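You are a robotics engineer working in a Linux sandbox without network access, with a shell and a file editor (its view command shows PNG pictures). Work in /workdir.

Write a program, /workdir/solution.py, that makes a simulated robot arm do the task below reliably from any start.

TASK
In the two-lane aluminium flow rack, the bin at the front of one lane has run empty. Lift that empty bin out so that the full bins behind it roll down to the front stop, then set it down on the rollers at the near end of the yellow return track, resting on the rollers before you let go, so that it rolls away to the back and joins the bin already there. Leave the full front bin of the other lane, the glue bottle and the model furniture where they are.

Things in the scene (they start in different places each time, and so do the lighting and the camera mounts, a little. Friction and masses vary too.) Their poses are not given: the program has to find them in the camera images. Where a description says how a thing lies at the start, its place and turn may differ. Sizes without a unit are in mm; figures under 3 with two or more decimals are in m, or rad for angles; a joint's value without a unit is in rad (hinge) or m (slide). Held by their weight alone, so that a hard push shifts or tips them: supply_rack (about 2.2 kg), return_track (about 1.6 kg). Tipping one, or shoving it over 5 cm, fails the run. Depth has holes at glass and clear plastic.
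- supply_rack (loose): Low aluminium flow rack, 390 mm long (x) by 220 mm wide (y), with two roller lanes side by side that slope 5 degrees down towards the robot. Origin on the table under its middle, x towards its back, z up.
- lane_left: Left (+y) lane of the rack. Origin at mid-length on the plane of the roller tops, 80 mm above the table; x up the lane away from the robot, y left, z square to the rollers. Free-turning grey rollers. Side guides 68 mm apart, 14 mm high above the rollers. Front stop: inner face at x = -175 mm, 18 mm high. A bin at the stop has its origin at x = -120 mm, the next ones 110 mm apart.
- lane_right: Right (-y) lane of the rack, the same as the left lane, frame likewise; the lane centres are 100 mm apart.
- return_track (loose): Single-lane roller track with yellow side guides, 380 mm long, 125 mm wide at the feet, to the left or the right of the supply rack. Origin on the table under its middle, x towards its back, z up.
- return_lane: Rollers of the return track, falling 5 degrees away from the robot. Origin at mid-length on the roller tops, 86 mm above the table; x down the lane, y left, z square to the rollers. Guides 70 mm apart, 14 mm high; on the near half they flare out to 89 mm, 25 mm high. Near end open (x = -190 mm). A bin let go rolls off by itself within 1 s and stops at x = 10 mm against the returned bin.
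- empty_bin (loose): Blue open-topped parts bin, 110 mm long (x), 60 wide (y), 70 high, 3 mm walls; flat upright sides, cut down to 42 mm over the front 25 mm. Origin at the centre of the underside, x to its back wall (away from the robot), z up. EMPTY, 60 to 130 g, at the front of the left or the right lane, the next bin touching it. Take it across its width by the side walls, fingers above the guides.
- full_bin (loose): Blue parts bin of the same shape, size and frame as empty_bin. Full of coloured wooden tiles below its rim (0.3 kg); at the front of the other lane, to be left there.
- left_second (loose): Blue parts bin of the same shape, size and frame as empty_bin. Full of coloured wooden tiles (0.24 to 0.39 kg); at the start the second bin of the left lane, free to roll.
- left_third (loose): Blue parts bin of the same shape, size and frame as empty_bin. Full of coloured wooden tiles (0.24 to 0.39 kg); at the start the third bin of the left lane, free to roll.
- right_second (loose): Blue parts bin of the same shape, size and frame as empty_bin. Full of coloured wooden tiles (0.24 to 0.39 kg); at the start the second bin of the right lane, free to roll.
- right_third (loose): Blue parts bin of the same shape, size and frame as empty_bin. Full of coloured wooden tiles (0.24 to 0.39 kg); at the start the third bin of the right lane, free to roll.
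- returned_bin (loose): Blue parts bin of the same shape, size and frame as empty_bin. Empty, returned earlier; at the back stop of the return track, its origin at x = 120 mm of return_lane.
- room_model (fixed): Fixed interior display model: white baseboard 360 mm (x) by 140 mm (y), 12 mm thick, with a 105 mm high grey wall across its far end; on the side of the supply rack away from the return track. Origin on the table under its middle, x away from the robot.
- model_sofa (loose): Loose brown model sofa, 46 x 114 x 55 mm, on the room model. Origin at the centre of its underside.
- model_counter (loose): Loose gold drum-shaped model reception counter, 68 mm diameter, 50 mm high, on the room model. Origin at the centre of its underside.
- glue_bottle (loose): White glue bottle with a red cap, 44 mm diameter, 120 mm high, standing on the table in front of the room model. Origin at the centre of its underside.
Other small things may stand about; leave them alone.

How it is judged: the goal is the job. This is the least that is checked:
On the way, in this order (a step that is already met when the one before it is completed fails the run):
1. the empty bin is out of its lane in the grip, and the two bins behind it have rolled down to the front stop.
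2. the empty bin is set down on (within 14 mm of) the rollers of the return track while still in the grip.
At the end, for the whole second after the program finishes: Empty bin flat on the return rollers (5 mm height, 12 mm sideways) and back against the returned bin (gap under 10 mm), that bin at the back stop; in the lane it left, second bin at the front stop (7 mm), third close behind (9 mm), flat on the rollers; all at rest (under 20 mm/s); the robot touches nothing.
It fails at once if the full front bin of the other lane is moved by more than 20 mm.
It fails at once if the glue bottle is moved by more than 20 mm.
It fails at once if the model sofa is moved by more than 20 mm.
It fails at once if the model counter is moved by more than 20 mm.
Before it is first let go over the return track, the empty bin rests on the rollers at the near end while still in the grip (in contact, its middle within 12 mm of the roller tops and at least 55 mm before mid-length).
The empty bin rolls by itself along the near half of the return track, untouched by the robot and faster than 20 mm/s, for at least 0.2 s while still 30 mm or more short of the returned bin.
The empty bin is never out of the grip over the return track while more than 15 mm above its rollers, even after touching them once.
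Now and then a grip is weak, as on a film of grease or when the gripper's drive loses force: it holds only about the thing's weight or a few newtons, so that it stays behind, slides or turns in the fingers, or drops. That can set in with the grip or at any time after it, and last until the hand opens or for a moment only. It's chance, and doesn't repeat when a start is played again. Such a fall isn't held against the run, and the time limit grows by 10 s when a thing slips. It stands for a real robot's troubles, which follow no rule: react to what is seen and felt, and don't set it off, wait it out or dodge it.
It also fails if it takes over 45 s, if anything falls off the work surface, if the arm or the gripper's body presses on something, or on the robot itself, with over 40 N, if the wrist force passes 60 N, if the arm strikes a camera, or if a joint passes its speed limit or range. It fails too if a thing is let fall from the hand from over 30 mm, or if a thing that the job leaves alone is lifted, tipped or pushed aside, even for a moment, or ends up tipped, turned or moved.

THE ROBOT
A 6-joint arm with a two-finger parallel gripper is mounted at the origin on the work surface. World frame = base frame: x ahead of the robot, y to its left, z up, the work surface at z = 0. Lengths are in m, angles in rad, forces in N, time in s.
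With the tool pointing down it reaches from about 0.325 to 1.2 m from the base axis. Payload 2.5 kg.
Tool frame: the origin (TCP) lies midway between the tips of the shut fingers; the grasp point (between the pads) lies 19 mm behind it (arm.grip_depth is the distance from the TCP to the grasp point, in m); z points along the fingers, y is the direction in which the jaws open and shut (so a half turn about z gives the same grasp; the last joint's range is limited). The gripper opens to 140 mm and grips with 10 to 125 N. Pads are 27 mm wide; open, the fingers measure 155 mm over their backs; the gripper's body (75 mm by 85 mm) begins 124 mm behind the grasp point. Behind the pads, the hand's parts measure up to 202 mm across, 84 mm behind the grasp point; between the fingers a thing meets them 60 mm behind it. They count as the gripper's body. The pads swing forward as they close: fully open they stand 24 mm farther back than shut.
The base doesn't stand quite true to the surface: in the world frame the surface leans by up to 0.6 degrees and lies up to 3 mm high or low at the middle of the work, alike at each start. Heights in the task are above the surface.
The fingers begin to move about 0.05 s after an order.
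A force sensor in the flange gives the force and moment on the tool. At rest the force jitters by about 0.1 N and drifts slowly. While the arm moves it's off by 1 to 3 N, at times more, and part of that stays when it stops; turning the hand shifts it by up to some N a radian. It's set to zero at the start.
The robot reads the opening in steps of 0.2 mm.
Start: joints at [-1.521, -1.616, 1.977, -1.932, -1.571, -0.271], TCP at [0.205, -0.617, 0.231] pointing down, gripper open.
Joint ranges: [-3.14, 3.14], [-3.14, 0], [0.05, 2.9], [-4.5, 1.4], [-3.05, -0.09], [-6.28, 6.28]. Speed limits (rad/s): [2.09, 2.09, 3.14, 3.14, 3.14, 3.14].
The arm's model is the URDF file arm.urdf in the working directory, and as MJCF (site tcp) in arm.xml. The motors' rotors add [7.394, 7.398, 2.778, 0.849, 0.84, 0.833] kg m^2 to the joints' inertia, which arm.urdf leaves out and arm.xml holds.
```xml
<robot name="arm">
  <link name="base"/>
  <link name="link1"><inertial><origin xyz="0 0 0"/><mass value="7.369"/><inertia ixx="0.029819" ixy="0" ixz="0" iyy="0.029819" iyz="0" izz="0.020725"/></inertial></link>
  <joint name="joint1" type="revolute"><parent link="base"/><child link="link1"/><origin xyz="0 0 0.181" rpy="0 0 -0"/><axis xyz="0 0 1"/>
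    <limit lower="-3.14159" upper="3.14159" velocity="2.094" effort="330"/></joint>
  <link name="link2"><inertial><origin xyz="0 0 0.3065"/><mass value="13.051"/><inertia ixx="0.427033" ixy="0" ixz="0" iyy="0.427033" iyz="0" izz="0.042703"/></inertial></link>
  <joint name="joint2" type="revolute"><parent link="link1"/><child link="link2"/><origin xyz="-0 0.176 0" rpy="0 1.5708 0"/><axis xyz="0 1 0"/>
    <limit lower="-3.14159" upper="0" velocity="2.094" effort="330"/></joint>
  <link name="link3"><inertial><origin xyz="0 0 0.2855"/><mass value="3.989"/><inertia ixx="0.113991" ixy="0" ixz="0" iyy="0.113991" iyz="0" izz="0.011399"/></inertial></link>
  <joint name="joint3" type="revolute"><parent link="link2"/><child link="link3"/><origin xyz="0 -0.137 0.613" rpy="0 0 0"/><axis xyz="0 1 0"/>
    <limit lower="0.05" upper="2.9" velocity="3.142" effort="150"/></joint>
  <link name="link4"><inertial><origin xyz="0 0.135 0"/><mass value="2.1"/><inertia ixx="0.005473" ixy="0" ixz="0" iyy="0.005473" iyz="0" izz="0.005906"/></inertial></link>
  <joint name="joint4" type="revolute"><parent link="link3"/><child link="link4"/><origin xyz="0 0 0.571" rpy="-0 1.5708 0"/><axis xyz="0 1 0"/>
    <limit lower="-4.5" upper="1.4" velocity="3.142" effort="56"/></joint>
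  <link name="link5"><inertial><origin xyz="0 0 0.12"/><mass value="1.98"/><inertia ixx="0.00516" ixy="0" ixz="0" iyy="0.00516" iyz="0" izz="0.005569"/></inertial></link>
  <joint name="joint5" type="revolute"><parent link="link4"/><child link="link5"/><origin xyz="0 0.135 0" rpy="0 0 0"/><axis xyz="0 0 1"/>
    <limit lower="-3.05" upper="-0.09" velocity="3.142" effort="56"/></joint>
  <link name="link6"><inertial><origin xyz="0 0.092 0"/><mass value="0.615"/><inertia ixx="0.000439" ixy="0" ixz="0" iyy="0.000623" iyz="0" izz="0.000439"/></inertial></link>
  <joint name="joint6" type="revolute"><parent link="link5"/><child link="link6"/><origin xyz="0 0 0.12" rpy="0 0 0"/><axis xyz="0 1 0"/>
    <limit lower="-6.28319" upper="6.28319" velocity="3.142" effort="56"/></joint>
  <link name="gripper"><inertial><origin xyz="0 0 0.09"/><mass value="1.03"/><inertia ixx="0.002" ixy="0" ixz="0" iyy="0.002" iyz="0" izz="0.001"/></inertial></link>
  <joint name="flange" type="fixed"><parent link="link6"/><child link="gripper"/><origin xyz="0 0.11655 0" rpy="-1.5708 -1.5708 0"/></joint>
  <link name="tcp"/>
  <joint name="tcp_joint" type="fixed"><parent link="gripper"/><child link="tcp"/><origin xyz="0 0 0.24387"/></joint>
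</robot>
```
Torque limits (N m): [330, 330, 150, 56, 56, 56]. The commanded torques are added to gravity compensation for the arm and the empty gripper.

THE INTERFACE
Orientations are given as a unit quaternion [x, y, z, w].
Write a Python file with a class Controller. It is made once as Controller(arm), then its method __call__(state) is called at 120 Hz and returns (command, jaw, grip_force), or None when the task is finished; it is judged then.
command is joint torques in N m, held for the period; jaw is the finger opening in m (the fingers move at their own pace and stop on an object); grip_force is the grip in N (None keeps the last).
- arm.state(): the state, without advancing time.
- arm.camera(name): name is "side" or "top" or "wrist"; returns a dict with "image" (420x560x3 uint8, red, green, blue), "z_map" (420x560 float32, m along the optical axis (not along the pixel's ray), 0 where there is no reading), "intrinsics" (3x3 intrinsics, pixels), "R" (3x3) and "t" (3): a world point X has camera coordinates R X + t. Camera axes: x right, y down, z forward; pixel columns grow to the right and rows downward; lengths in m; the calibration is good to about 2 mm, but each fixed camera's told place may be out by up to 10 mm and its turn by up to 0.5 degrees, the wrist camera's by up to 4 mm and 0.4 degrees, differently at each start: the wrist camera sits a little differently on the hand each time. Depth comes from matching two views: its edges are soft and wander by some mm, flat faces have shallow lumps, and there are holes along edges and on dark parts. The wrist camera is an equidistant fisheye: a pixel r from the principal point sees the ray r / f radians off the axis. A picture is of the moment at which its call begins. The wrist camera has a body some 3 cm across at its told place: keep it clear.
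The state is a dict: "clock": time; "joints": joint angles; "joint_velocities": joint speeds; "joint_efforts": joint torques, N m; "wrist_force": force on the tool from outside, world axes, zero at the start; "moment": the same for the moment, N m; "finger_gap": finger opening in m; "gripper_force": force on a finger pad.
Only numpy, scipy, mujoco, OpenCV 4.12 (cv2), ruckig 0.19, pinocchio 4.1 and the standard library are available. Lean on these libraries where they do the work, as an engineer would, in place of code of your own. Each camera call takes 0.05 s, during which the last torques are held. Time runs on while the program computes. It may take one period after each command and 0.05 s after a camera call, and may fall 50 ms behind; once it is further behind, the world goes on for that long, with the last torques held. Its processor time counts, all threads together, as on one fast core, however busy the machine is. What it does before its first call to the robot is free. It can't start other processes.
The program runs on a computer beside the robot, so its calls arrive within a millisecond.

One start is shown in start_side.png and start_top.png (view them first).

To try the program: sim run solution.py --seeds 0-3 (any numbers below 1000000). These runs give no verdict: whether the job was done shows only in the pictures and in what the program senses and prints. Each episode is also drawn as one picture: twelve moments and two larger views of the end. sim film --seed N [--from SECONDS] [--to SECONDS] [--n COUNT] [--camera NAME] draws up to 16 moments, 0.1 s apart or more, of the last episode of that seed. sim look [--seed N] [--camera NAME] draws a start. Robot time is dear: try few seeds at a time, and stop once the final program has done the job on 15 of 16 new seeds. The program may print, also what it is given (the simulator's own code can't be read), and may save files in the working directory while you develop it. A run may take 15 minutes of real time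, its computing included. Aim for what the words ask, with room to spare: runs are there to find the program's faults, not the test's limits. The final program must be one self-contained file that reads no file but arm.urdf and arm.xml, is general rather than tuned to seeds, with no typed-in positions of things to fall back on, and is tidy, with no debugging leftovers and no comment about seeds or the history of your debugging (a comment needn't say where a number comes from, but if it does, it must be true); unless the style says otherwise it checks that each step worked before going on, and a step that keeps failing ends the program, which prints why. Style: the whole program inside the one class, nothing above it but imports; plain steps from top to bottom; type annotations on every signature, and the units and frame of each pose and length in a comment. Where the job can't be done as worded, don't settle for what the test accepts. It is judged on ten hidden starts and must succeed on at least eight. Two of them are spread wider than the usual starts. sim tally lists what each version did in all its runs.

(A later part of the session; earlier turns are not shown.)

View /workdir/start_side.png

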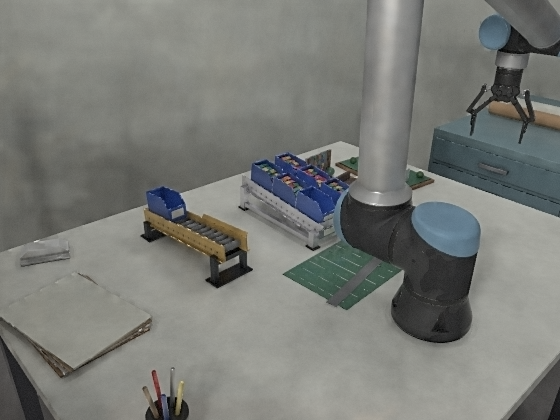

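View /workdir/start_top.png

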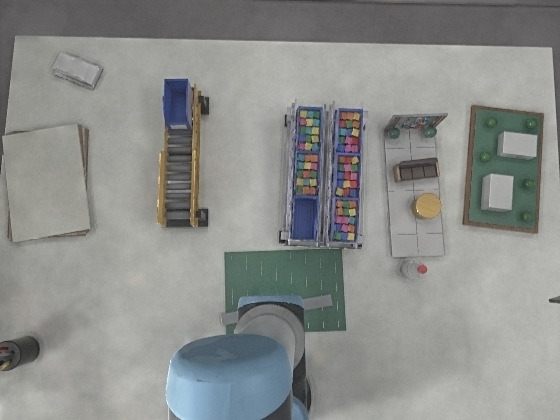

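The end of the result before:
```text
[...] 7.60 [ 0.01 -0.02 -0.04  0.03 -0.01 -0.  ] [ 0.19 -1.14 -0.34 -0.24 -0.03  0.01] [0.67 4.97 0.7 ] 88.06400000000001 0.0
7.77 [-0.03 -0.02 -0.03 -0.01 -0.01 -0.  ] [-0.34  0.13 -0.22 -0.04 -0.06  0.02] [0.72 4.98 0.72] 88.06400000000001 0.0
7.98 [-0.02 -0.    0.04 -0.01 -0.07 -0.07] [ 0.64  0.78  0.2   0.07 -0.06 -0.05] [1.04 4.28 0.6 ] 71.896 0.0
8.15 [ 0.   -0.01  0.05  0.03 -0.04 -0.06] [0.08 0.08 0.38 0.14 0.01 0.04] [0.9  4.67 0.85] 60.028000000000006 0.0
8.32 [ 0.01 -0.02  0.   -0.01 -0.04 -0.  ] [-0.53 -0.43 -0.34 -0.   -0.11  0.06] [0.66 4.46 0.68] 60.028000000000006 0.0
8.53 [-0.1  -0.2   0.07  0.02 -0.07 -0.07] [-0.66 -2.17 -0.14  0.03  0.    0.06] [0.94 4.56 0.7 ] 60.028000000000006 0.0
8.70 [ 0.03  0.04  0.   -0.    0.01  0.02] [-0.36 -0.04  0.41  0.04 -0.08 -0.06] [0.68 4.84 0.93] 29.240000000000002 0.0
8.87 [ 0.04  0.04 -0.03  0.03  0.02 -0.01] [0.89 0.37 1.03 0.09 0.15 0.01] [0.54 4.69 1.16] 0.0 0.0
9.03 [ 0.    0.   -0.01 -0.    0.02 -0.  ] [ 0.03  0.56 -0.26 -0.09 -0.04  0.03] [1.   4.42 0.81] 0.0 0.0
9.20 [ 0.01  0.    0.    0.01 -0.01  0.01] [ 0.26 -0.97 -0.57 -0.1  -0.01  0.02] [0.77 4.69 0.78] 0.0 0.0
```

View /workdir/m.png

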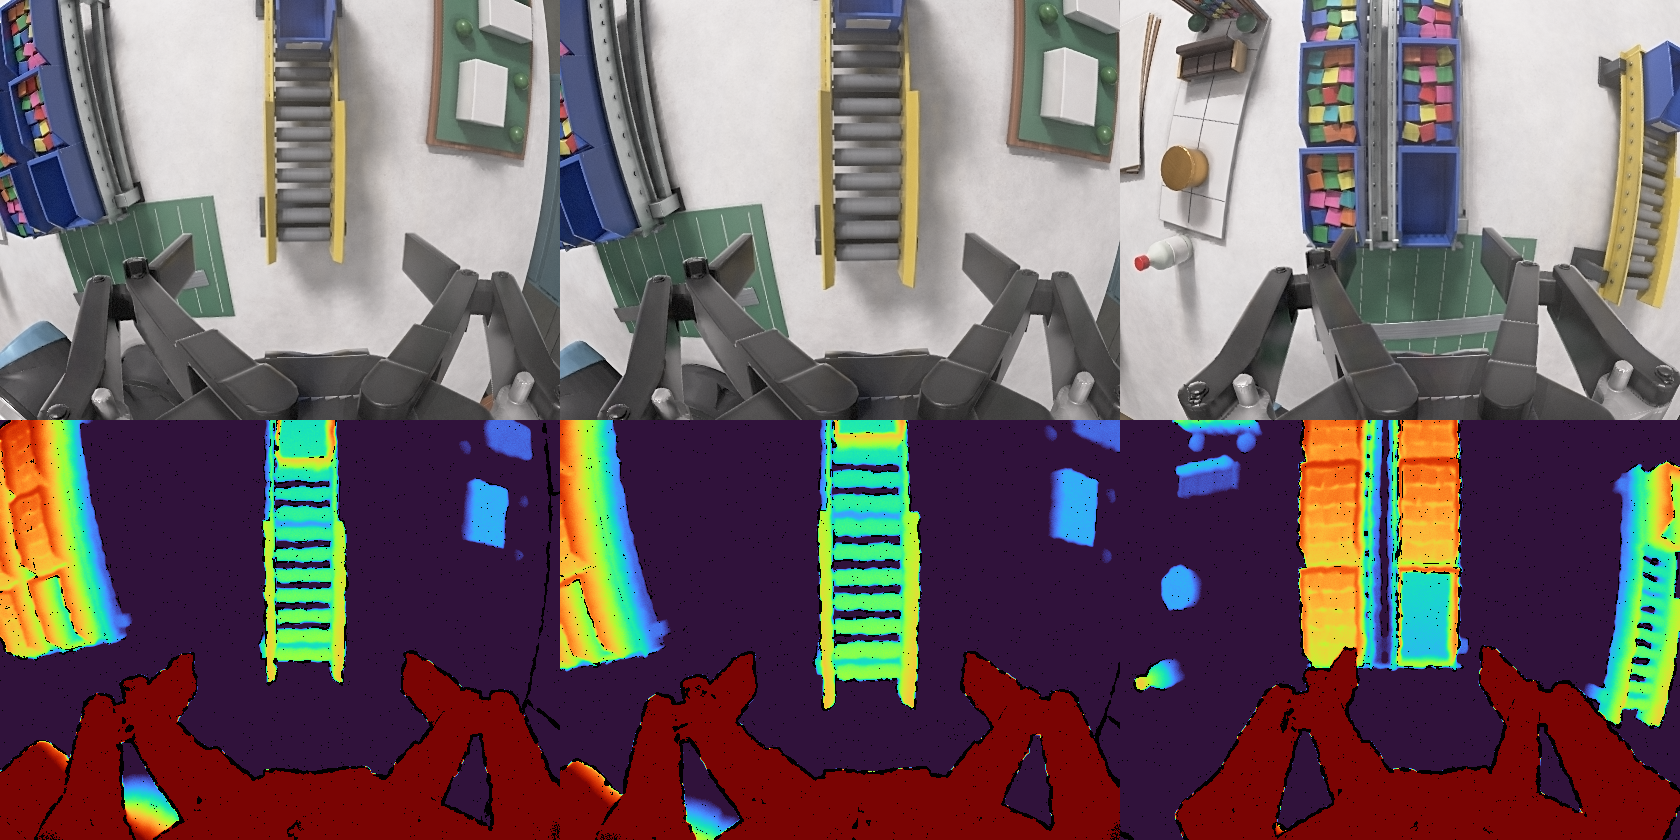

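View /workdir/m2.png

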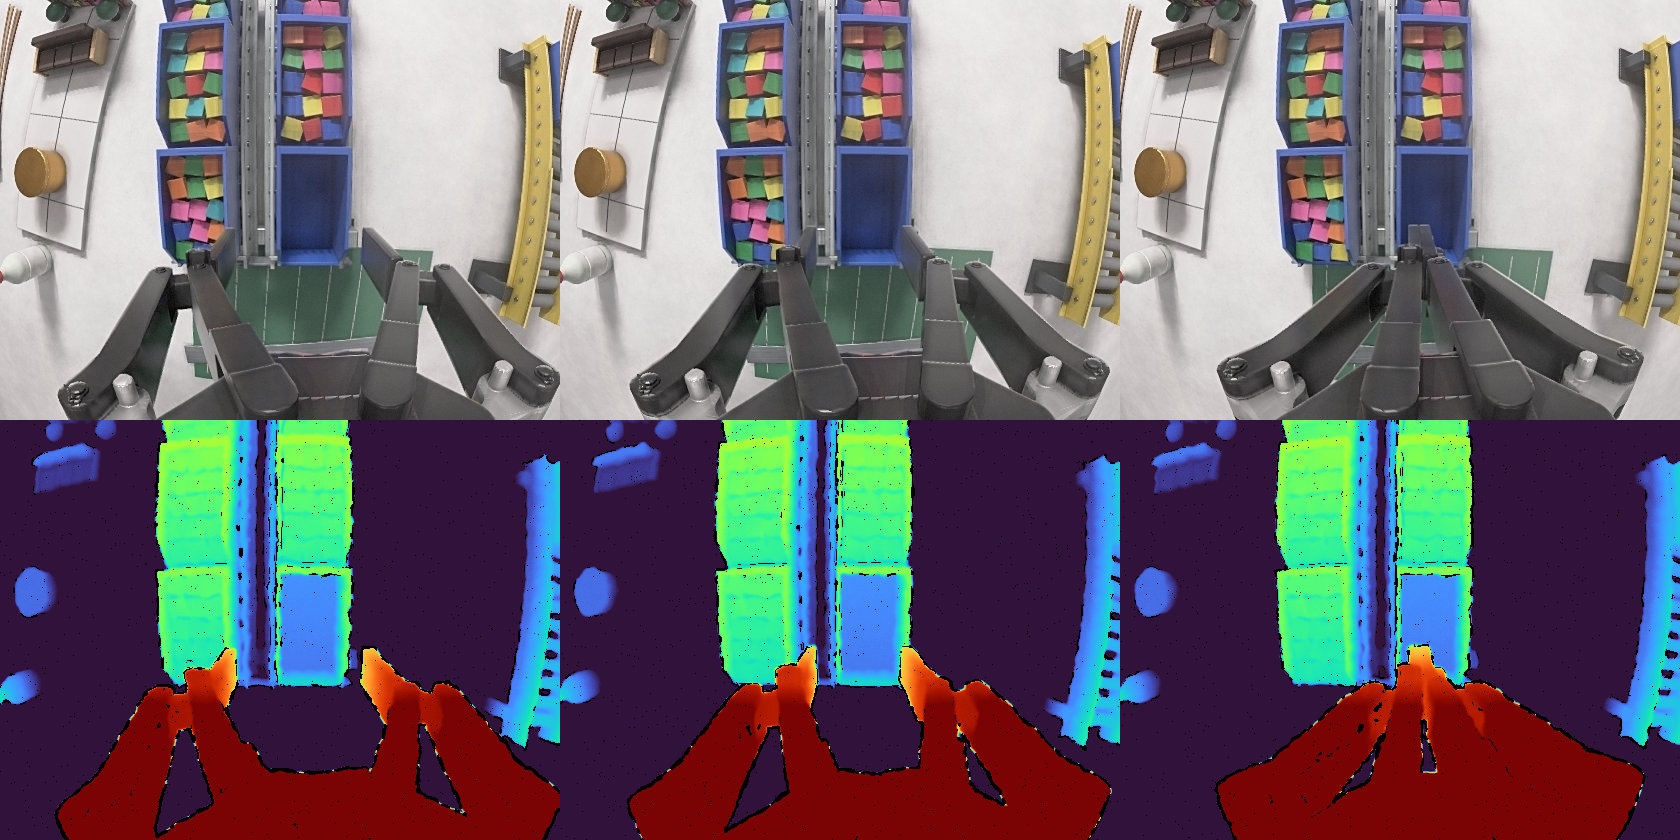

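```bash
cd /workdir; cat >> viz.py <<'E'
def plot(P,col,a,b,ra,rb,s=3000):
    im=np.full((int((rb[1]-rb[0])*s),int((ra[1]-ra[0])*s),3),255,np.uint8)
    for g in np.arange(-50,50)*.01:
        cv2.line(im,(int((g-ra[0])*s),0),(int((g-ra[0])*s),9999),(0,0,0) if abs(g)<1e-6 else (215,215,215)); cv2.line(im,(0,int((rb[1]-g)*s)),(9999,int((rb[1]-g)*s)),(0,0,0) if abs(g)<1e-6 else (215,215,215))
    u=((P[:,a]-ra[0])*s).astype(int); v=((rb[1]-P[:,b])*s).astype(int); k=(u>=0)&(u<im.shape[1]-1)&(v>=0)&(v<im.shape[0]-1)
    for du in(0,1):
        for dv in (0,1): im[v[k]+dv,u[k]+du]=col[k][:,::-1]
    return im
def loc(P,T): return (P-T[:3,3])@T[:3,:3]
def grid(rows):
    W=max(sum(i.shape[1] for i in r) for r in rows); out=[]
    for r in rows:
        H=max(i.shape[0] for i in r); x=np.hstack([np.pad(i,((0,H-i.shape[0]),(0,0),(0,0))) for i in r]); out.append(np.pad(x,((0,4),(0,W-x.shape[1]),(0,0))))
    return np.vstack(out)
E
python -c "
from viz import *
rows=[]
for f in ('32604','2775'):
  o=pickle.load(open(f'd/p_{f}.pkl','rb'))
  c=o['b2']; P=loc(cloud(c,1),o['B']); m=(c['z_map']>0)&(abs(P[...,0])<.06)&(abs(P[...,1])<.05)
  m2=(c['z_map']>0)&(abs(P[...,0])<.03)
  r=[plot(P[m2],c['image'][m2],1,2,(-.06,.06),(-.02,.1)),plot(P[m],c['image'][m],0,2,(-.08,.08),(-.02,.1))]
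  c=o['t2']; P=loc(cloud(c,1),o['L']); m=(c['z_map']>0)&(abs(P[...,0]+.1)<.08)&(abs(P[...,1])<.06)
  r+=[plot(P[m],c['image'][m],1,2,(-.07,.07),(-.04,.08))]
  c=o['b4']; P=loc(cloud(c,1),c['tool']); m=(c['z_map']>0)&(abs(P[...,2]+.02)<.04)&(abs(P[...,1])<.06)
  r+=[plot(P[m],c['image'][m],1,2,(-.03,.03),(-.08,.04)),plot(P[m],c['image'][m],0,2,(-.03,.03),(-.08,.04))]
  rows.append(r)
z=lambda im,f:cv2.resize(im[...,::-1],None,fx=f,fy=f,interpolation=cv2.INTER_CUBIC)
rows.append([z(o['b2']['image'][130:290,220:380],3.5),z(o['t2']['image'][0:300,220:380],2),z(o['t1']['image'][60:260,0:160],3),z(o['b4']['image'][200:300,260:340],4)])
cv2.imwrite('m.png',grid(rows))
"
```

View /workdir/m.png

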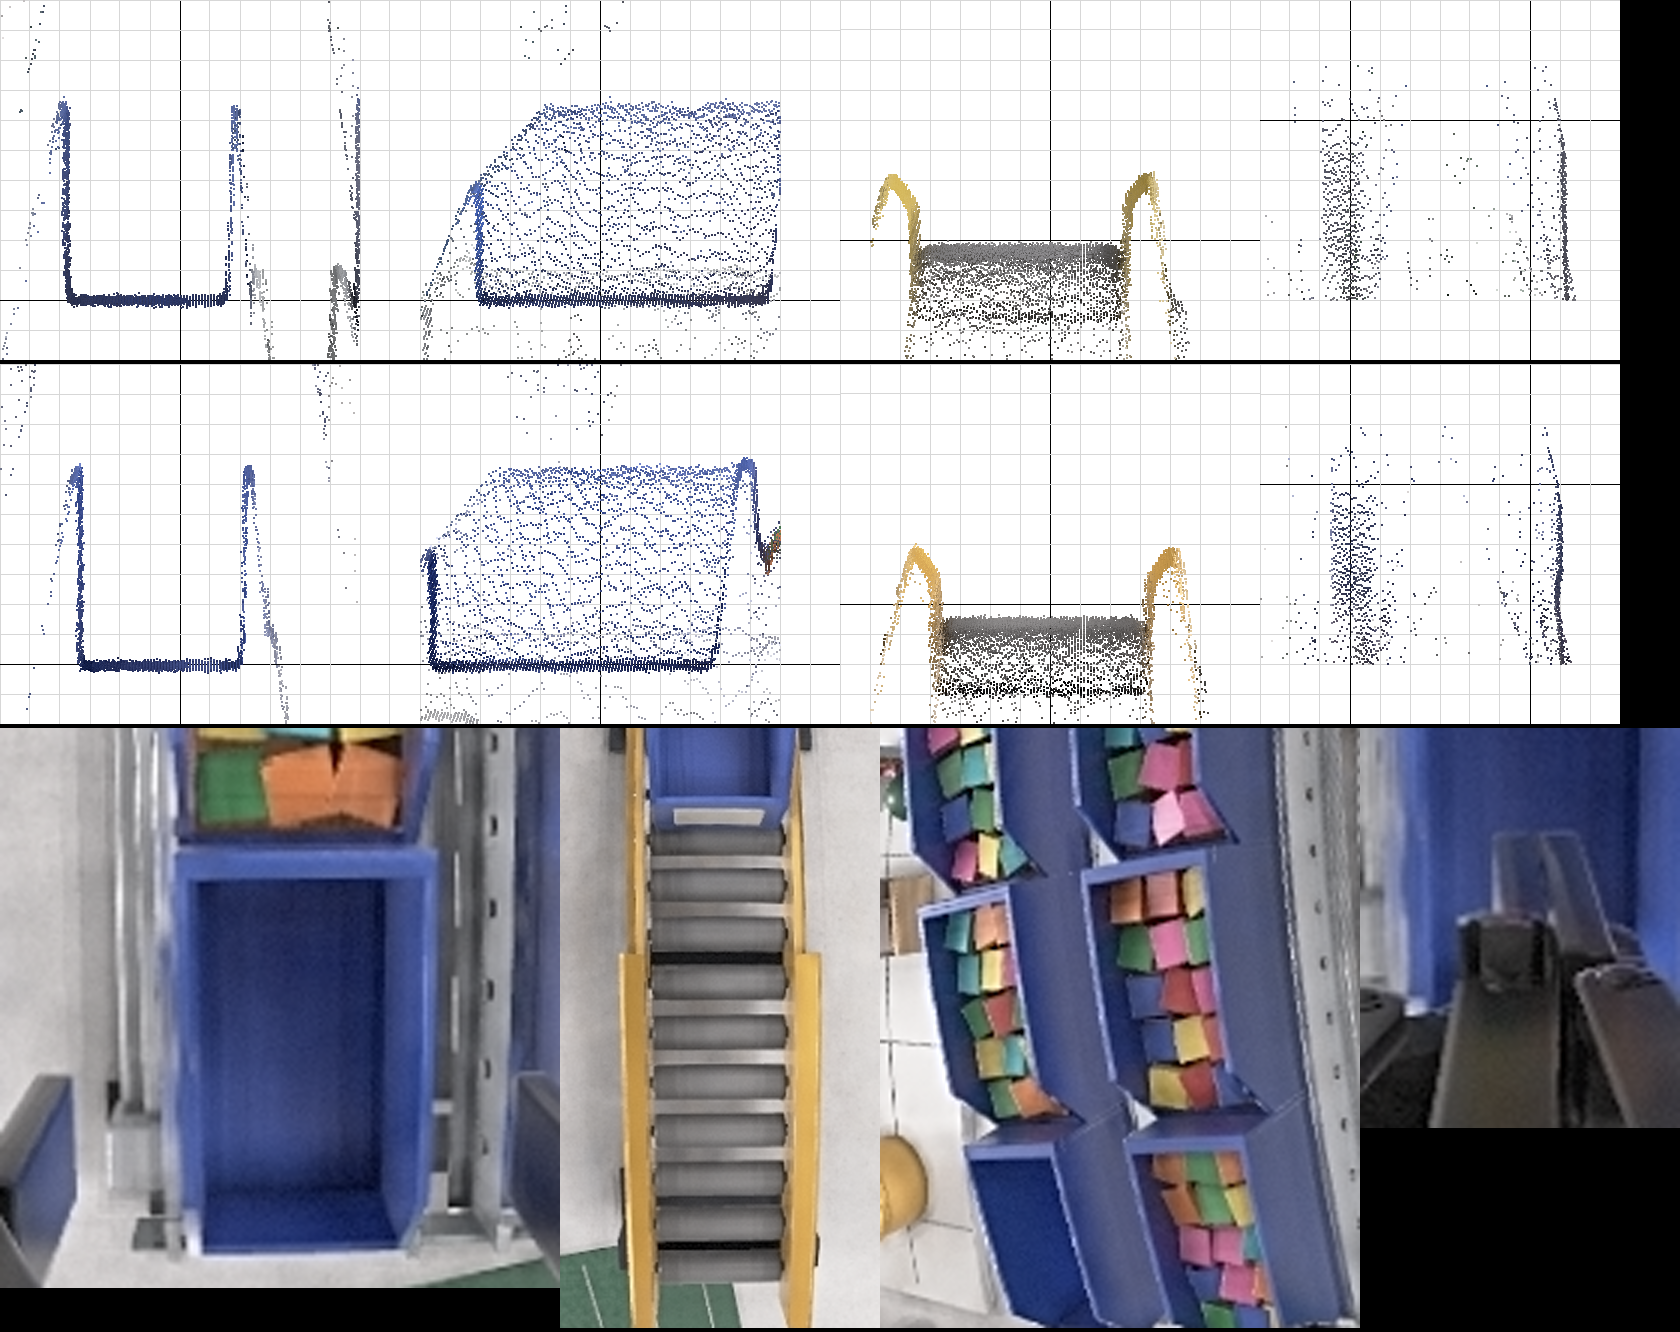

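```bash
cd /workdir; cat > solution.py <<'E'
from collections.abc import Generator
from typing import Any

import cv2
import numpy as np
import pinocchio as pin
import ruckig
from scipy.spatial import cKDTree
from scipy.spatial.transform import Rotation


class Controller:
    """Moves the empty bin from the flow rack to the return track.

    Lengths are in m, angles in rad, forces in N and times in s. A pose is a 4x4 matrix, in the
    world frame unless its comment says otherwise. The bin, lane and track frames are those of the
    task. The hand frame is the tool frame turned half round about x: origin at the TCP, x towards
    the wrist camera, y across the jaws, z up from the fingertips.

    The steps are generators: each `yield` lets the servo run for one period.
    """

    PERIOD = 1 / 120  # s
    EXPOSURE = 0.05  # s for which a camera call holds the torques
    SLOPE = np.radians(5)  # rad, of the lanes and the return track
    BIN_LOW = np.array([-0.055, -0.030, 0.0])  # m, bin frame: corners of the bin's bounding box
    BIN_HIGH = np.array([0.055, 0.030, 0.070])
    GRASP = (0.004, 0.0, 0.028)  # m, bin frame: the TCP, pads over the centre of mass
    JAW_CLEAR = 0.086  # m, opening that fits round the bin and between the lanes
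    GRIP_FORCE = 50.0  # N
    FRONT_X = -0.120  # m, lane frame: a bin at the front stop
    SET_DOWN_X = -0.120  # m, track frame: where the bin is let go
    PARKED_X = 0.010  # m, track frame: where it stops against the returned bin
    TRAVEL_Z = 0.26  # m, world: TCP height at which the empty hand clears everything
    ATTEMPTS = 5

    def __init__(self, arm: Any) -> None:
        self.arm = arm
        self.model = pin.buildModelFromUrdf("arm.urdf")
        self.model.armature = np.array([7.394, 7.398, 2.778, 0.849, 0.84, 0.833])  # kg m^2
        self.model.gravity.setZero()
        self.data = self.model.createData()
        self.tcp = self.model.getFrameId("tcp")
        self.bin_shape = self.bin_surface()  # m, bin frame
        self.guide_shape = self.guide_surface()  # m, track frame
        self.rays = {}  # camera name -> each pixel's ray at unit depth, camera frame
        self.camera_shift = np.zeros(3)  # m, hand frame: correction of the wrist camera's place

        self.state = arm.state()
        self.q = np.array(self.state["joints"])  # rad, joint reference
        self.error_sum = np.zeros(6)  # rad s
        self.hold = self.PERIOD  # s for which the next torques will be held
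        self.jaw = 0.14  # m
        self.path = None  # x, y, z (m, world) and yaw, pitch, roll (rad) of the hand over time
        self.path_start = 0.0  # s
        self.start_move(self.hand())
        self.steps = self.job()

    def __call__(self, state: dict) -> tuple[np.ndarray, float, float] | None:
        self.state = state
        try:
            next(self.steps)
        except StopIteration:
            return None
        except RuntimeError as reason:
            print(f"Giving up: {reason}.")
            return None
        return self.servo(), self.jaw, self.GRIP_FORCE

    # ------------------------------------------------------------------ the job

    def job(self) -> Generator:
        yield from self.survey()
        yield from self.calibrate_on_pads()
        yield from self.measure_track()
        where = self.lane @ self.pose(x=self.FRONT_X)
        self.jaw = self.JAW_CLEAR
        yield from self.move(where @ self.pose(z=0.16))
        yield from self.move(where @ self.pose(z=0.11))
        view = yield from self.look()
        found = self.fit_bin(view, where, 0.02)
        print('bin', self.show(np.linalg.inv(where) @ found), self.bin_match(view, found))
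        self.lane[:3, 3] += found[:3, 3] - where[:3, 3]
        yield from self.move(found @ self.pose(*self.GRASP), speed=0.15, limit=8)
        f0 = self.state['wrist_force']
        self.jaw = 0.0
        yield from self.pause(0.4)
        print('closed', self.state['finger_gap'], self.state['gripper_force'], self.state['wrist_force'] - f0)
        self.held = np.linalg.inv(self.hand()) @ found
        yield from self.watch()
        yield from self.move(self.hand() @ self.pose(z=0.012))
        yield from self.watch()
        yield from self.move(self.hand() @ self.pose(z=0.09))
        for i in range(12):
            view = yield from self.watch()
            tail = self.queue_tail(view)
            print('tail', tail)
            if tail is not None and tail < 0.054:
                break
            yield from self.pause(0.1)
        goal = self.track @ self.pose(x=self.SET_DOWN_X)
        over = goal @ np.linalg.inv(self.held)
        over[2, 3] = self.hand()[2, 3]
        self.start_move(over)
        while self.moving():
            yield from self.pause(0.1)
            yield from self.watch()
        yield from self.move(goal @ self.pose(z=0.035) @ np.linalg.inv(self.held))
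        yield from self.watch()
        yield from self.move(goal @ self.pose(z=0.008) @ np.linalg.inv(self.held), limit=6)
        yield from self.pause(0.05)
        ok = yield from self.move(goal @ self.pose(z=-0.007) @ np.linalg.inv(self.held), speed=0.015, limit=3)
        yield from self.watch()
        print('touch', not ok, self.show(np.linalg.inv(goal) @ self.hand() @ self.held))
        self.jaw = 0.082
        yield from self.pause(0.3)
        yield from self.move(self.track @ self.pose(x=-0.1, z=0.13))
        yield from self.pause(0.6)
        view = yield from self.look()
        end = self.track @ self.pose(x=self.PARKED_X)
        found = self.fit_bin(view, end, 0.012)
        print('end', self.show(np.linalg.inv(end) @ found), self.bin_match(view, found))

    def show(self, T):
        return '%.2f' % self.state['clock'], (T[:3, 3] * 1e3).round(1).tolist(), Rotation.from_matrix(T[:3, :3]).as_rotvec(degrees=True).round(1).tolist()

    def watch(self) -> Generator:
        view = yield from self.look()
        found = self.fit_bin(view, view['hand'] @ self.held, 0.01)
        self.held = np.linalg.inv(view['hand']) @ found
        print('held', self.show(self.held), self.bin_match(view, found), round(self.state['finger_gap'], 4), round(self.state['gripper_force'], 1))
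        return view

    def survey(self) -> Generator:
        """Finds the emptied lane and the return track, to about 15 mm, with the top camera."""
        view = yield from self.look("top")
        points = view["points"]  # m, world
        table = points[(np.abs(points[:, 2]) < 0.03) & self.inside(points, np.eye(4), (0.3, -0.5, -1), (1, 0.5, 1))]
        for band in (0.012, 0.008, 0.005, 0.005):  # m
            plane = np.linalg.lstsq(np.c_[table[:, :2], np.ones(len(table))], table[:, 2], rcond=None)[0]
            table = table[np.abs(table[:, :2] @ plane[:2] + plane[2] - table[:, 2]) < band]
        points[:, 2] -= points[:, :2] @ plane[:2] + plane[2]
        height = points[:, 2]  # m above the table
        rack, rack_score = yield from self.match_plan([
            (points[(height > 0.10) & (height < 0.19)],
             [(0, 0, 0.19, 0.11, -1), (0, 0.05, 0.165, 0.03, 2), (0, -0.05, 0.165, 0.03, 2)])])
        away = ~self.inside(points, rack, (-0.2, -0.11, -1), (0.2, 0.11, 1)) & (height > 0.04) & (height < 0.17)
        track, track_score = yield from self.match_plan([
            (points[away & view["yellow"]], [(0, 0.042, 0.19, 0.01, 1), (0, -0.042, 0.19, 0.01, 1)]),
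            (points[away & view["blue"]], [(0.12, 0, 0.055, 0.03, 1)])])
        lanes = [rack @ self.pose(y=y, z=0.080, pitch=-self.SLOPE) for y in (0.05, -0.05)]
        filled = [self.inside(points, lane, (-0.15, -0.015, 0.03), (-0.09, 0.015, 0.09)).sum() for lane in lanes]
        print('survey', self.show(rack), rack_score, self.show(track), track_score, filled)
        self.lane = lanes[np.argmin(filled)]
        self.other_lane = lanes[np.argmax(filled)]
        self.track = track @ self.pose(z=0.086, pitch=self.SLOPE)

    def calibrate_on_pads(self) -> Generator:
        """Removes the wrist camera's sideways error: the two open pads must look symmetric."""
        view = yield from self.look()
        points = self.local(view["points"], view["hand"])  # m, hand frame
        pads = points[self.inside(points, np.eye(4), (-0.007, -0.08, 0.035), (0.007, 0.08, 0.07))]
        left, right = pads[pads[:, 1] > 0.06, 1], pads[pads[:, 1] < -0.06, 1]  # m, hand frame
        self.camera_shift[1] = -(np.median(left) + np.median(right)) / 2
        print('pads', len(left), len(right), np.median(left), np.median(right))

    def measure_track(self) -> Generator:
        """Refines the track's pose on its yellow guides with the wrist camera."""
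        above = self.track @ self.pose(x=-0.1, z=0.16)
        yield from self.move(self.pose(z=0.04) @ self.hand())
        yield from self.move(above, speed=0.45)
        view = yield from self.look()
        yellow = view["points"][view["yellow"]]  # m, world
        guides = yellow[self.inside(yellow, self.track, (-0.23, -0.075, -0.005), (0.2, 0.075, 0.045))]
        track = self.fit(self.guide_shape, guides, view["eye"], self.track, 0.02)
        guides = self.local(guides, track)  # m, track frame
        guides = guides[np.abs(np.abs(guides[:, 1]) - 0.04) < 0.01]
        track = track @ self.pose(x=np.percentile(guides[:, 0], 0.5) + 0.19)
        print('track', self.show(np.linalg.inv(self.track) @ track), len(guides))
        self.track = track

    # ------------------------------------------------------------------ seeing

    def look(self, name: str = "wrist") -> Generator:
        """Takes a picture and returns it with its points (m, world) and their colour classes."""
        self.hold = self.PERIOD + self.EXPOSURE
        yield
        hand = self.hand()
        view = dict(self.arm.camera(name), hand=hand)
        self.hold = self.PERIOD
        self.state = self.arm.state()
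        return self.develop(view, name)

    def develop(self, view: dict, name: str) -> dict:
        depth = view["z_map"]  # m, along the optical axis
        if name not in self.rays:
            rows, columns = np.indices(depth.shape)
            rays = np.dstack([columns, rows, np.ones_like(rows)]) @ np.linalg.inv(view["intrinsics"]).T
            if name == "wrist":
                angle = np.maximum(np.linalg.norm(rays[..., :2], axis=2, keepdims=True), 1e-9)  # rad
                rays[..., :2] *= np.tan(angle) / angle
            self.rays[name] = rays
        view["eye"] = -view["R"].T @ view["t"] + view["hand"][:3, :3] @ self.camera_shift  # m, world
        valid = depth > 0
        view["points"] = (self.rays[name][valid] * depth[valid][:, None]) @ view["R"] + view["eye"]
        hsv = cv2.cvtColor(view["image"], cv2.COLOR_RGB2HSV)
        view["blue"] = cv2.inRange(hsv, (104, 90, 25), (125, 255, 255))[valid] > 0
        view["yellow"] = cv2.inRange(hsv, (16, 80, 50), (33, 255, 255))[valid] > 0
        return view

    def match_plan(self, layers: list[tuple[np.ndarray, list[tuple]]]) -> Generator:
        """Slides and turns a floor plan over points (m, world); returns its best pose and score.

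        Each layer is a set of points and the boxes that score them: centre x, y and half length,
        half width (m, plan frame), and weight. A score of 1 means that every box is full.
        """
        cell = 0.005  # m
        xs, ys = np.arange(0.1, 1.1, cell), np.arange(-0.8, 0.8, cell)  # m, world
        maps = [np.float32(np.histogram2d(p[:, 0], p[:, 1], (xs, ys))[0] > 0) for p, _ in layers]
        dx, dy = (np.indices((91, 91)) - 45) * cell  # m, world axes
        best, best_score = np.eye(4), -np.inf
        for yaw in np.radians(np.arange(-45, 46, 1.5)):
            u, v = dx * np.cos(yaw) + dy * np.sin(yaw), dy * np.cos(yaw) - dx * np.sin(yaw)
            score, full = 0, 0
            for occupied, (_, boxes) in zip(maps, layers):
                plan = np.float32(sum(w * ((abs(u - x) < a) & (abs(v - y) < b)) for x, y, a, b, w in boxes))
                score = score + cv2.filter2D(occupied, -1, plan, borderType=cv2.BORDER_CONSTANT)
                full += plan[plan > 0].sum()
            i, j = np.unravel_index(score.argmax(), score.shape)
            if score[i, j] / full > best_score:
                best = self.pose(xs[i] + cell / 2, ys[j] + cell / 2, yaw=yaw)
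                best_score = score[i, j] / full
            yield
        return best, best_score

    def fit(self, shape: tuple[np.ndarray, np.ndarray], points: np.ndarray, eye: np.ndarray,
            guess: np.ndarray, reach: float, count: int = 700) -> np.ndarray:
        """Robust point-to-plane fit of a shape's pose to points seen from `eye` (m, world).

        `reach` (m) is how far out the pose `guess` may be; `count` limits the points used.
        """
        if len(points) < 30:
            return guess
        points = points[np.linspace(0, len(points) - 1, min(count, len(points))).astype(int)]
        surface, normals = shape
        facing = np.einsum("ij,ij->i", self.local(eye, guess) - surface, normals) > 0
        surface, normals = surface[facing], normals[facing]
        tree = cKDTree(surface, balanced_tree=False)
        pose = guess
        for scale in np.r_[np.geomspace(reach, 0.003, 10), 0.003, 0.003]:  # m
            seen = self.local(points, pose)  # m, shape frame
            distance, nearest = tree.query(seen)
            offset = seen - surface[nearest]
            beyond = distance[:, None] > 0.004  # such points pull straight towards the shape
            direction = np.where(beyond, offset / np.maximum(distance, 1e-9)[:, None], normals[nearest])
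            residual = np.einsum("ij,ij->i", offset, direction)
            weight = 1 / (1 + (residual / scale) ** 2) ** 2
            jacobian = np.c_[direction, np.cross(seen, direction)]
            damping = np.diag([1.0] * 3 + [0.003] * 3) * len(points) * 0.002
            step = np.linalg.solve(jacobian.T * weight @ jacobian + damping, jacobian.T @ (weight * residual))
            pose = pose @ pin.exp6(step).homogeneous
        return pose

    def fit_bin(self, view: dict, guess: np.ndarray, reach: float) -> np.ndarray:
        """Pose of the bin that lies within `reach` (m) of the pose `guess`."""
        blue = view["points"][view["blue"]]  # m, world
        near = blue[self.inside(blue, guess, self.BIN_LOW - reach, self.BIN_HIGH + reach)]
        return self.fit(self.bin_shape, near, view["eye"], guess, reach)

    def bin_match(self, view: dict, pose: np.ndarray) -> tuple[float, float]:
        """Shares of a bin's faces that the wrist camera sees at `pose`, and sees through."""
        surface, normals = self.bin_shape
        sight = surface @ pose[:3, :3].T + pose[:3, 3] - view["eye"]  # m, world axes
        facing = -np.einsum("ij,ij->i", sight, normals @ pose[:3, :3].T) / np.linalg.norm(sight, axis=1)
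        sight, weight = sight[facing > 0] @ view["R"].T, facing[facing > 0]  # m, camera frame
        pixels = cv2.fisheye.projectPoints(sight[None], np.zeros(3), np.zeros(3), view["intrinsics"], np.zeros(4))[0][0]
        depth = view["z_map"]
        columns, rows = np.clip(np.rint(pixels).astype(int), 0, np.array(depth.shape[::-1]) - 1).T
        gap = depth[rows, columns] - sight[:, 2]  # m by which the reading lies behind the face
        return round(np.average(np.abs(gap) < 0.005, weights=weight), 2), round(np.average(gap > 0.01, weights=weight), 2)

    def queue_tail(self, view: dict) -> float | None:
        """The back of the last full bin (m, x in the lane frame), or None if it isn't in view."""
        points = self.local(view["points"], self.lane)  # m, lane frame
        points = points[self.inside(points, np.eye(4), (-0.02, -0.02, -0.1), (0.2, 0.02, 0.08))]
        tall = points[points[:, 2] > 0.055, 0]
        if len(tall) < 50:
            return None
        tail = np.percentile(tall, 99)
        return tail if np.sum((points[:, 0] > tail + 0.01) & (points[:, 2] < 0.01)) > 20 else None

    # ------------------------------------------------------------------ moving

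    def pause(self, duration: float) -> Generator:
        end = self.state["clock"] + duration  # s
        while self.state["clock"] < end:
            yield

    def move(self, goal: np.ndarray, speed: float = 0.35, limit: float = 15.0) -> Generator:
        """Moves the hand straight to the pose `goal` at up to `speed` (m/s).

        Stops and returns False if the wrist force changes by more than `limit` (N).
        """
        free = self.state["wrist_force"]  # N, world axes
        self.start_move(goal, speed)
        while self.moving():
            yield
            if np.linalg.norm(self.state["wrist_force"] - free) > limit:
                yield from self.stop()
                return False
        return True

    def start_move(self, goal: np.ndarray, speed: float = 0.35) -> None:
        request = ruckig.InputParameter(6)
        request.target_position = np.r_[goal[:3, 3], Rotation.from_matrix(goal[:3, :3]).as_euler("ZYX")]
        request.max_velocity = [speed] * 3 + [1.5] * 3  # m/s, rad/s
        request.max_acceleration = [1.2] * 3 + [4.0] * 3  # m/s^2, rad/s^2
        request.max_jerk = [10.0] * 3 + [30.0] * 3  # m/s^3, rad/s^3
        request.synchronization = ruckig.Synchronization.Phase
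        self.follow(request)

    def stop(self) -> Generator:
        request = ruckig.InputParameter(6)
        request.control_interface = ruckig.ControlInterface.Velocity
        request.max_acceleration = [3.0] * 3 + [10.0] * 3  # m/s^2, rad/s^2
        request.max_jerk = [100.0] * 3 + [300.0] * 3  # m/s^3, rad/s^3
        self.follow(request)
        while self.moving():
            yield

    def follow(self, request: ruckig.InputParameter) -> None:
        """Replaces the hand's path by one that carries on smoothly from the present moment."""
        now = self.state["clock"]  # s
        if self.path is None:
            request.current_position = request.target_position
        else:
            request.current_position, request.current_velocity, request.current_acceleration = self.on_path(now)
        self.path, self.path_start = ruckig.Trajectory(6), now
        ruckig.Ruckig(6).calculate(request, self.path)

    def on_path(self, clock: float) -> tuple[list[float], list[float], list[float]]:
        if clock - self.path_start >= self.path.duration:
            return self.path.at_time(self.path.duration)[0], [0.0] * 6, [0.0] * 6
        return self.path.at_time(clock - self.path_start)

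    def moving(self) -> bool:
        return self.state["clock"] < self.path_start + self.path.duration

    def servo(self) -> np.ndarray:
        """Computed-torque control along the path; returns joint torques (N m)."""
        state = self.arm.state()
        now, middle, end = (self.joints_for(self.pose(*self.on_path(state["clock"] + share * self.hold)[0]))
                            for share in (0, 0.5, 1))  # rad
        self.q = now
        speed = (4 * middle - 3 * now - end) / self.hold  # rad/s
        acceleration = 4 * (now - 2 * middle + end) / self.hold ** 2  # rad/s^2
        error = now - state["joints"]  # rad
        self.error_sum += error * self.PERIOD
        bandwidth = 30.0 if self.hold == self.PERIOD else 10.0  # rad/s
        acceleration += bandwidth ** 2 * error + 1.8 * bandwidth * (speed - state["joint_velocities"])
        acceleration += 5000.0 * self.error_sum
        return pin.rnea(self.model, self.data, state["joints"], speed, acceleration).copy()

    def hand(self) -> np.ndarray:
        """The measured pose of the hand."""
        pin.framesForwardKinematics(self.model, self.data, self.state["joints"])
        return self.data.oMf[self.tcp].homogeneous * [1, -1, -1, 1]

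    def joints_for(self, hand: np.ndarray) -> np.ndarray:
        """Joint angles (rad) for a hand pose close to the present reference."""
        tool, q = pin.SE3(hand * [1, -1, -1, 1]), self.q
        for _ in range(4):
            pin.framesForwardKinematics(self.model, self.data, q)
            error = pin.log6(self.data.oMf[self.tcp].actInv(tool)).vector
            q = q + np.linalg.solve(pin.computeFrameJacobian(self.model, self.data, q, self.tcp), error)
        return q

    # ------------------------------------------------------------------ geometry

    @staticmethod
    def pose(x: float = 0.0, y: float = 0.0, z: float = 0.0,
             yaw: float = 0.0, pitch: float = 0.0, roll: float = 0.0) -> np.ndarray:
        """A pose from a shift (m) and turns (rad) about z, the new y and the new x."""
        return pin.SE3(pin.rpy.rpyToMatrix(roll, pitch, yaw), np.array([x, y, z], float)).homogeneous

    @staticmethod
    def local(points: np.ndarray, frame: np.ndarray) -> np.ndarray:
        """Points (m) expressed in the frame whose pose is `frame`."""
        return (points - frame[:3, 3]) @ frame[:3, :3]

    def inside(self, points: np.ndarray, frame: np.ndarray, low: Any, high: Any) -> np.ndarray:
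        """Which points lie in the box with corners `low` and `high` (m, in `frame`)."""
        points = self.local(points, frame)
        return np.all((points > low) & (points < high), axis=1)

    @staticmethod
    def faces(rectangles: list[tuple]) -> tuple[np.ndarray, np.ndarray]:
        """Points (m) and normals on rectangles, each given by two corners (mm) and its normal."""
        points, normals = [], []
        for low, high, normal in rectangles:
            axes = [np.linspace(a, b, int(np.ceil((b - a) / 3)) + 1) for a, b in zip(low, high)]
            points.append(np.stack(np.meshgrid(*axes), -1).reshape(-1, 3) / 1000)
            normals.append(np.tile(np.array(normal, float), (len(points[-1]), 1)))
        return np.vstack(points), np.vstack(normals)

    def bin_surface(self) -> tuple[np.ndarray, np.ndarray]:
        """Points (m) and normals on the inside, outside and rim of a bin, in the bin frame."""
        rectangles = [((-52, -27, 3), (52, 27, 3), (0, 0, 1)), ((-55, -30, 0), (55, 30, 0), (0, 0, -1)),
                      ((-55, -30, 0), (-55, 30, 42), (-1, 0, 0)), ((-52, -27, 3), (-52, 27, 42), (1, 0, 0)),
                      ((55, -30, 0), (55, 30, 70), (1, 0, 0)), ((52, -27, 3), (52, 27, 70), (-1, 0, 0)),
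                      ((48, -27, 70), (54, 27, 70), (0, 0, 1))]
        for side in (1, -1):
            rectangles += [((-55, 30 * side, 0), (55, 30 * side, 70), (0, side, 0)),
                           ((-52, 27 * side, 3), (52, 27 * side, 70), (0, -side, 0))]
        points, normals = self.faces(rectangles)
        below_cut = points[:, 2] <= np.interp(points[:, 0], (-0.055, -0.030), (0.0421, 0.0701))
        return points[below_cut], normals[below_cut]

    def guide_surface(self) -> tuple[np.ndarray, np.ndarray]:
        """Points (m) and normals on the return track's guides, in the track frame."""
        rectangles = []
        for side in (1, -1):
            rectangles += [((-190, 35 * side, -5), (190, 35 * side, 14), (0, -side, 0)),
                           ((0, 37 * side, 14), (190, 37 * side, 14), (0, 0, 1))]
            for y, z in np.linspace((35, 14), (44.5, 25), 6):
                rectangles.append(((-190, y * side, z), (0, y * side, z), (0, -0.757 * side, 0.654)))
        return self.faces(rectangles)
E
cat > hooks.py <<'E'

import pickle, time
_Base = Controller
class Controller(_Base):
    def __init__(s, arm):
        s.views=[]; s.log=[]; s.tag=None
        super().__init__(arm)
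    def develop(s, view, name):
        if s.tag is None: s.tag='%d'%(abs(view['t'][0])*1e6); print('TAG',s.tag)
        s.views.append(dict(view,name=name,clock=s.state['clock'],gap=s.state['finger_gap'],shift=s.camera_shift.copy(),
            **{k:np.copy(getattr(s,k)) for k in ('lane','other_lane','track','held') if getattr(s,k,None) is not None}))
        return super().develop(view,name)
    def __call__(s, st):
        t=time.process_time()
        try: r=super().__call__(st)
        except Exception:
            s.dump(); raise
        s.log.append(np.r_[st['clock'],s.q-s.state['joints'],s.hand()[:3,3],st['wrist_force'],st['finger_gap'],st['gripper_force'],time.process_time()-t,st['moment']])
        if r is None: s.dump()
        return r
    def dump(s):
        pickle.dump(dict(views=s.views,log=np.array(s.log)),open(f'd/r_{s.tag}.pkl','wb'))
E
cat > go.sh <<'E'
#!/bin/bash
cat solution.py hooks.py $2 > dev.py; sim run dev.py --seeds $1
E
chmod +x go.sh
python - <<'E'
import pickle,numpy as np,time
from solution import Controller
from scipy.spatial.transform import Rotation
class A:
    def state(s): return dict(clock=0.,joints=np.array([-1.521, -1.616, 1.977, -1.932, -1.571, -0.271]),joint_velocities=np.zeros(6))
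c=Controller(A()); print(c.hand(), c.servo(), len(c.bin_shape[0]))
import pinocchio as pin, mujoco
m=mujoco.MjModel.from_xml_path('arm.xml'); m.opt.gravity[:]=0; d=mujoco.MjData(m); d.qpos[:]=c.q; d.qacc[:]=1; mujoco.mj_inverse(m,d); print(d.qfrc_inverse, pin.rnea(c.model,c.data,c.q,np.zeros(6),np.ones(6)))
for f in ('32604','2775'):
    o=pickle.load(open(f'd/p_{f}.pkl','rb'))
    for k in ('b1','b2'):
        t=time.time(); v=c.develop(dict(o[k],hand=o[k]['tool']*[1,-1,-1,1]),'wrist'); t1=time.time()
        T=c.fit_bin(v,o['B'],.02); t2=time.time(); print(c.show(np.linalg.inv(o['B'])@T),c.bin_match(v,T),t1-t,t2-t1,time.time()-t2)
    for k in ('t1','t2'):
        v=c.develop(dict(o[k],hand=o[k]['tool']*[1,-1,-1,1]),'wrist'); y=v['points'][v['yellow']]
        g=y[c.inside(y,o['L'],(-0.23, -0.075, -0.005), (0.2, 0.075, 0.045))]
        T=c.fit(c.guide_shape,g,v['eye'],o['L'],.02); print(c.show(np.linalg.inv(o['L'])@T),np.percentile(c.local(g,T)[:,0],.5))
E
```

```text
[[ 3.15325842e-01  9.48983443e-01  1.97134232e-04  2.04898014e-01]
 [-9.48983454e-01  3.15325803e-01  2.07379669e-04 -6.17133796e-01]
 [ 1.34638363e-04 -2.52469293e-04  9.99999959e-01  2.31292643e-01]
 [ 0.00000000e+00 -0.00000000e+00 -0.00000000e+00  1.00000000e+00]] [-2.80797470e-12  3.98735310e-11  1.21832057e-11 -1.55008812e-12
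  1.29100465e-12 -1.69340073e-13] 6553
[ 9.67628132 14.03583185  8.18712985  1.63558805  1.06597684  0.83299913] [ 9.68028132 14.03383185  8.18512985  1.63558805  1.06597684  0.83299913]
('0.00', [10.3, -10.0, -2.9], [0.4, -0.1, -0.4]) (np.float64(0.8), np.float64(0.03)) 0.044301748275756836 0.007889509201049805 0.0011544227600097656
('0.00', [11.4, -10.5, -3.1], [0.4, -0.2, -0.5]) (np.float64(0.82), np.float64(0.02)) 0.0074920654296875 0.0076062679290771484 0.0010192394256591797
('0.00', [-3.8, -8.4, -3.3], [0.3, 0.1, 1.0]) -0.18673563259231393
('0.00', [-1.9, -8.6, -3.3], [0.3, 0.2, 0.9]) -0.18875514465546836
('0.00', [-3.8, -6.4, -3.4], [0.3, 0.1, 1.1]) (np.float64(0.75), np.float64(0.03)) 0.009591817855834961 0.007836341857910156 0.0010323524475097656
('0.00', [-3.7, -6.3, -3.4], [0.2, -0.2, 0.8]) (np.float64(0.79), np.float64(0.03)) 0.00795745849609375 0.007539033889770508 0.0010538101196289062
('0.00', [-25.7, -0.3, -6.8], [0.5, -0.1, 1.1]) -0.18624918200772672
('0.00', [-24.7, -1.3, -6.5], [-0.4, 0.2, 0.9]) -0.18676978809389216
```

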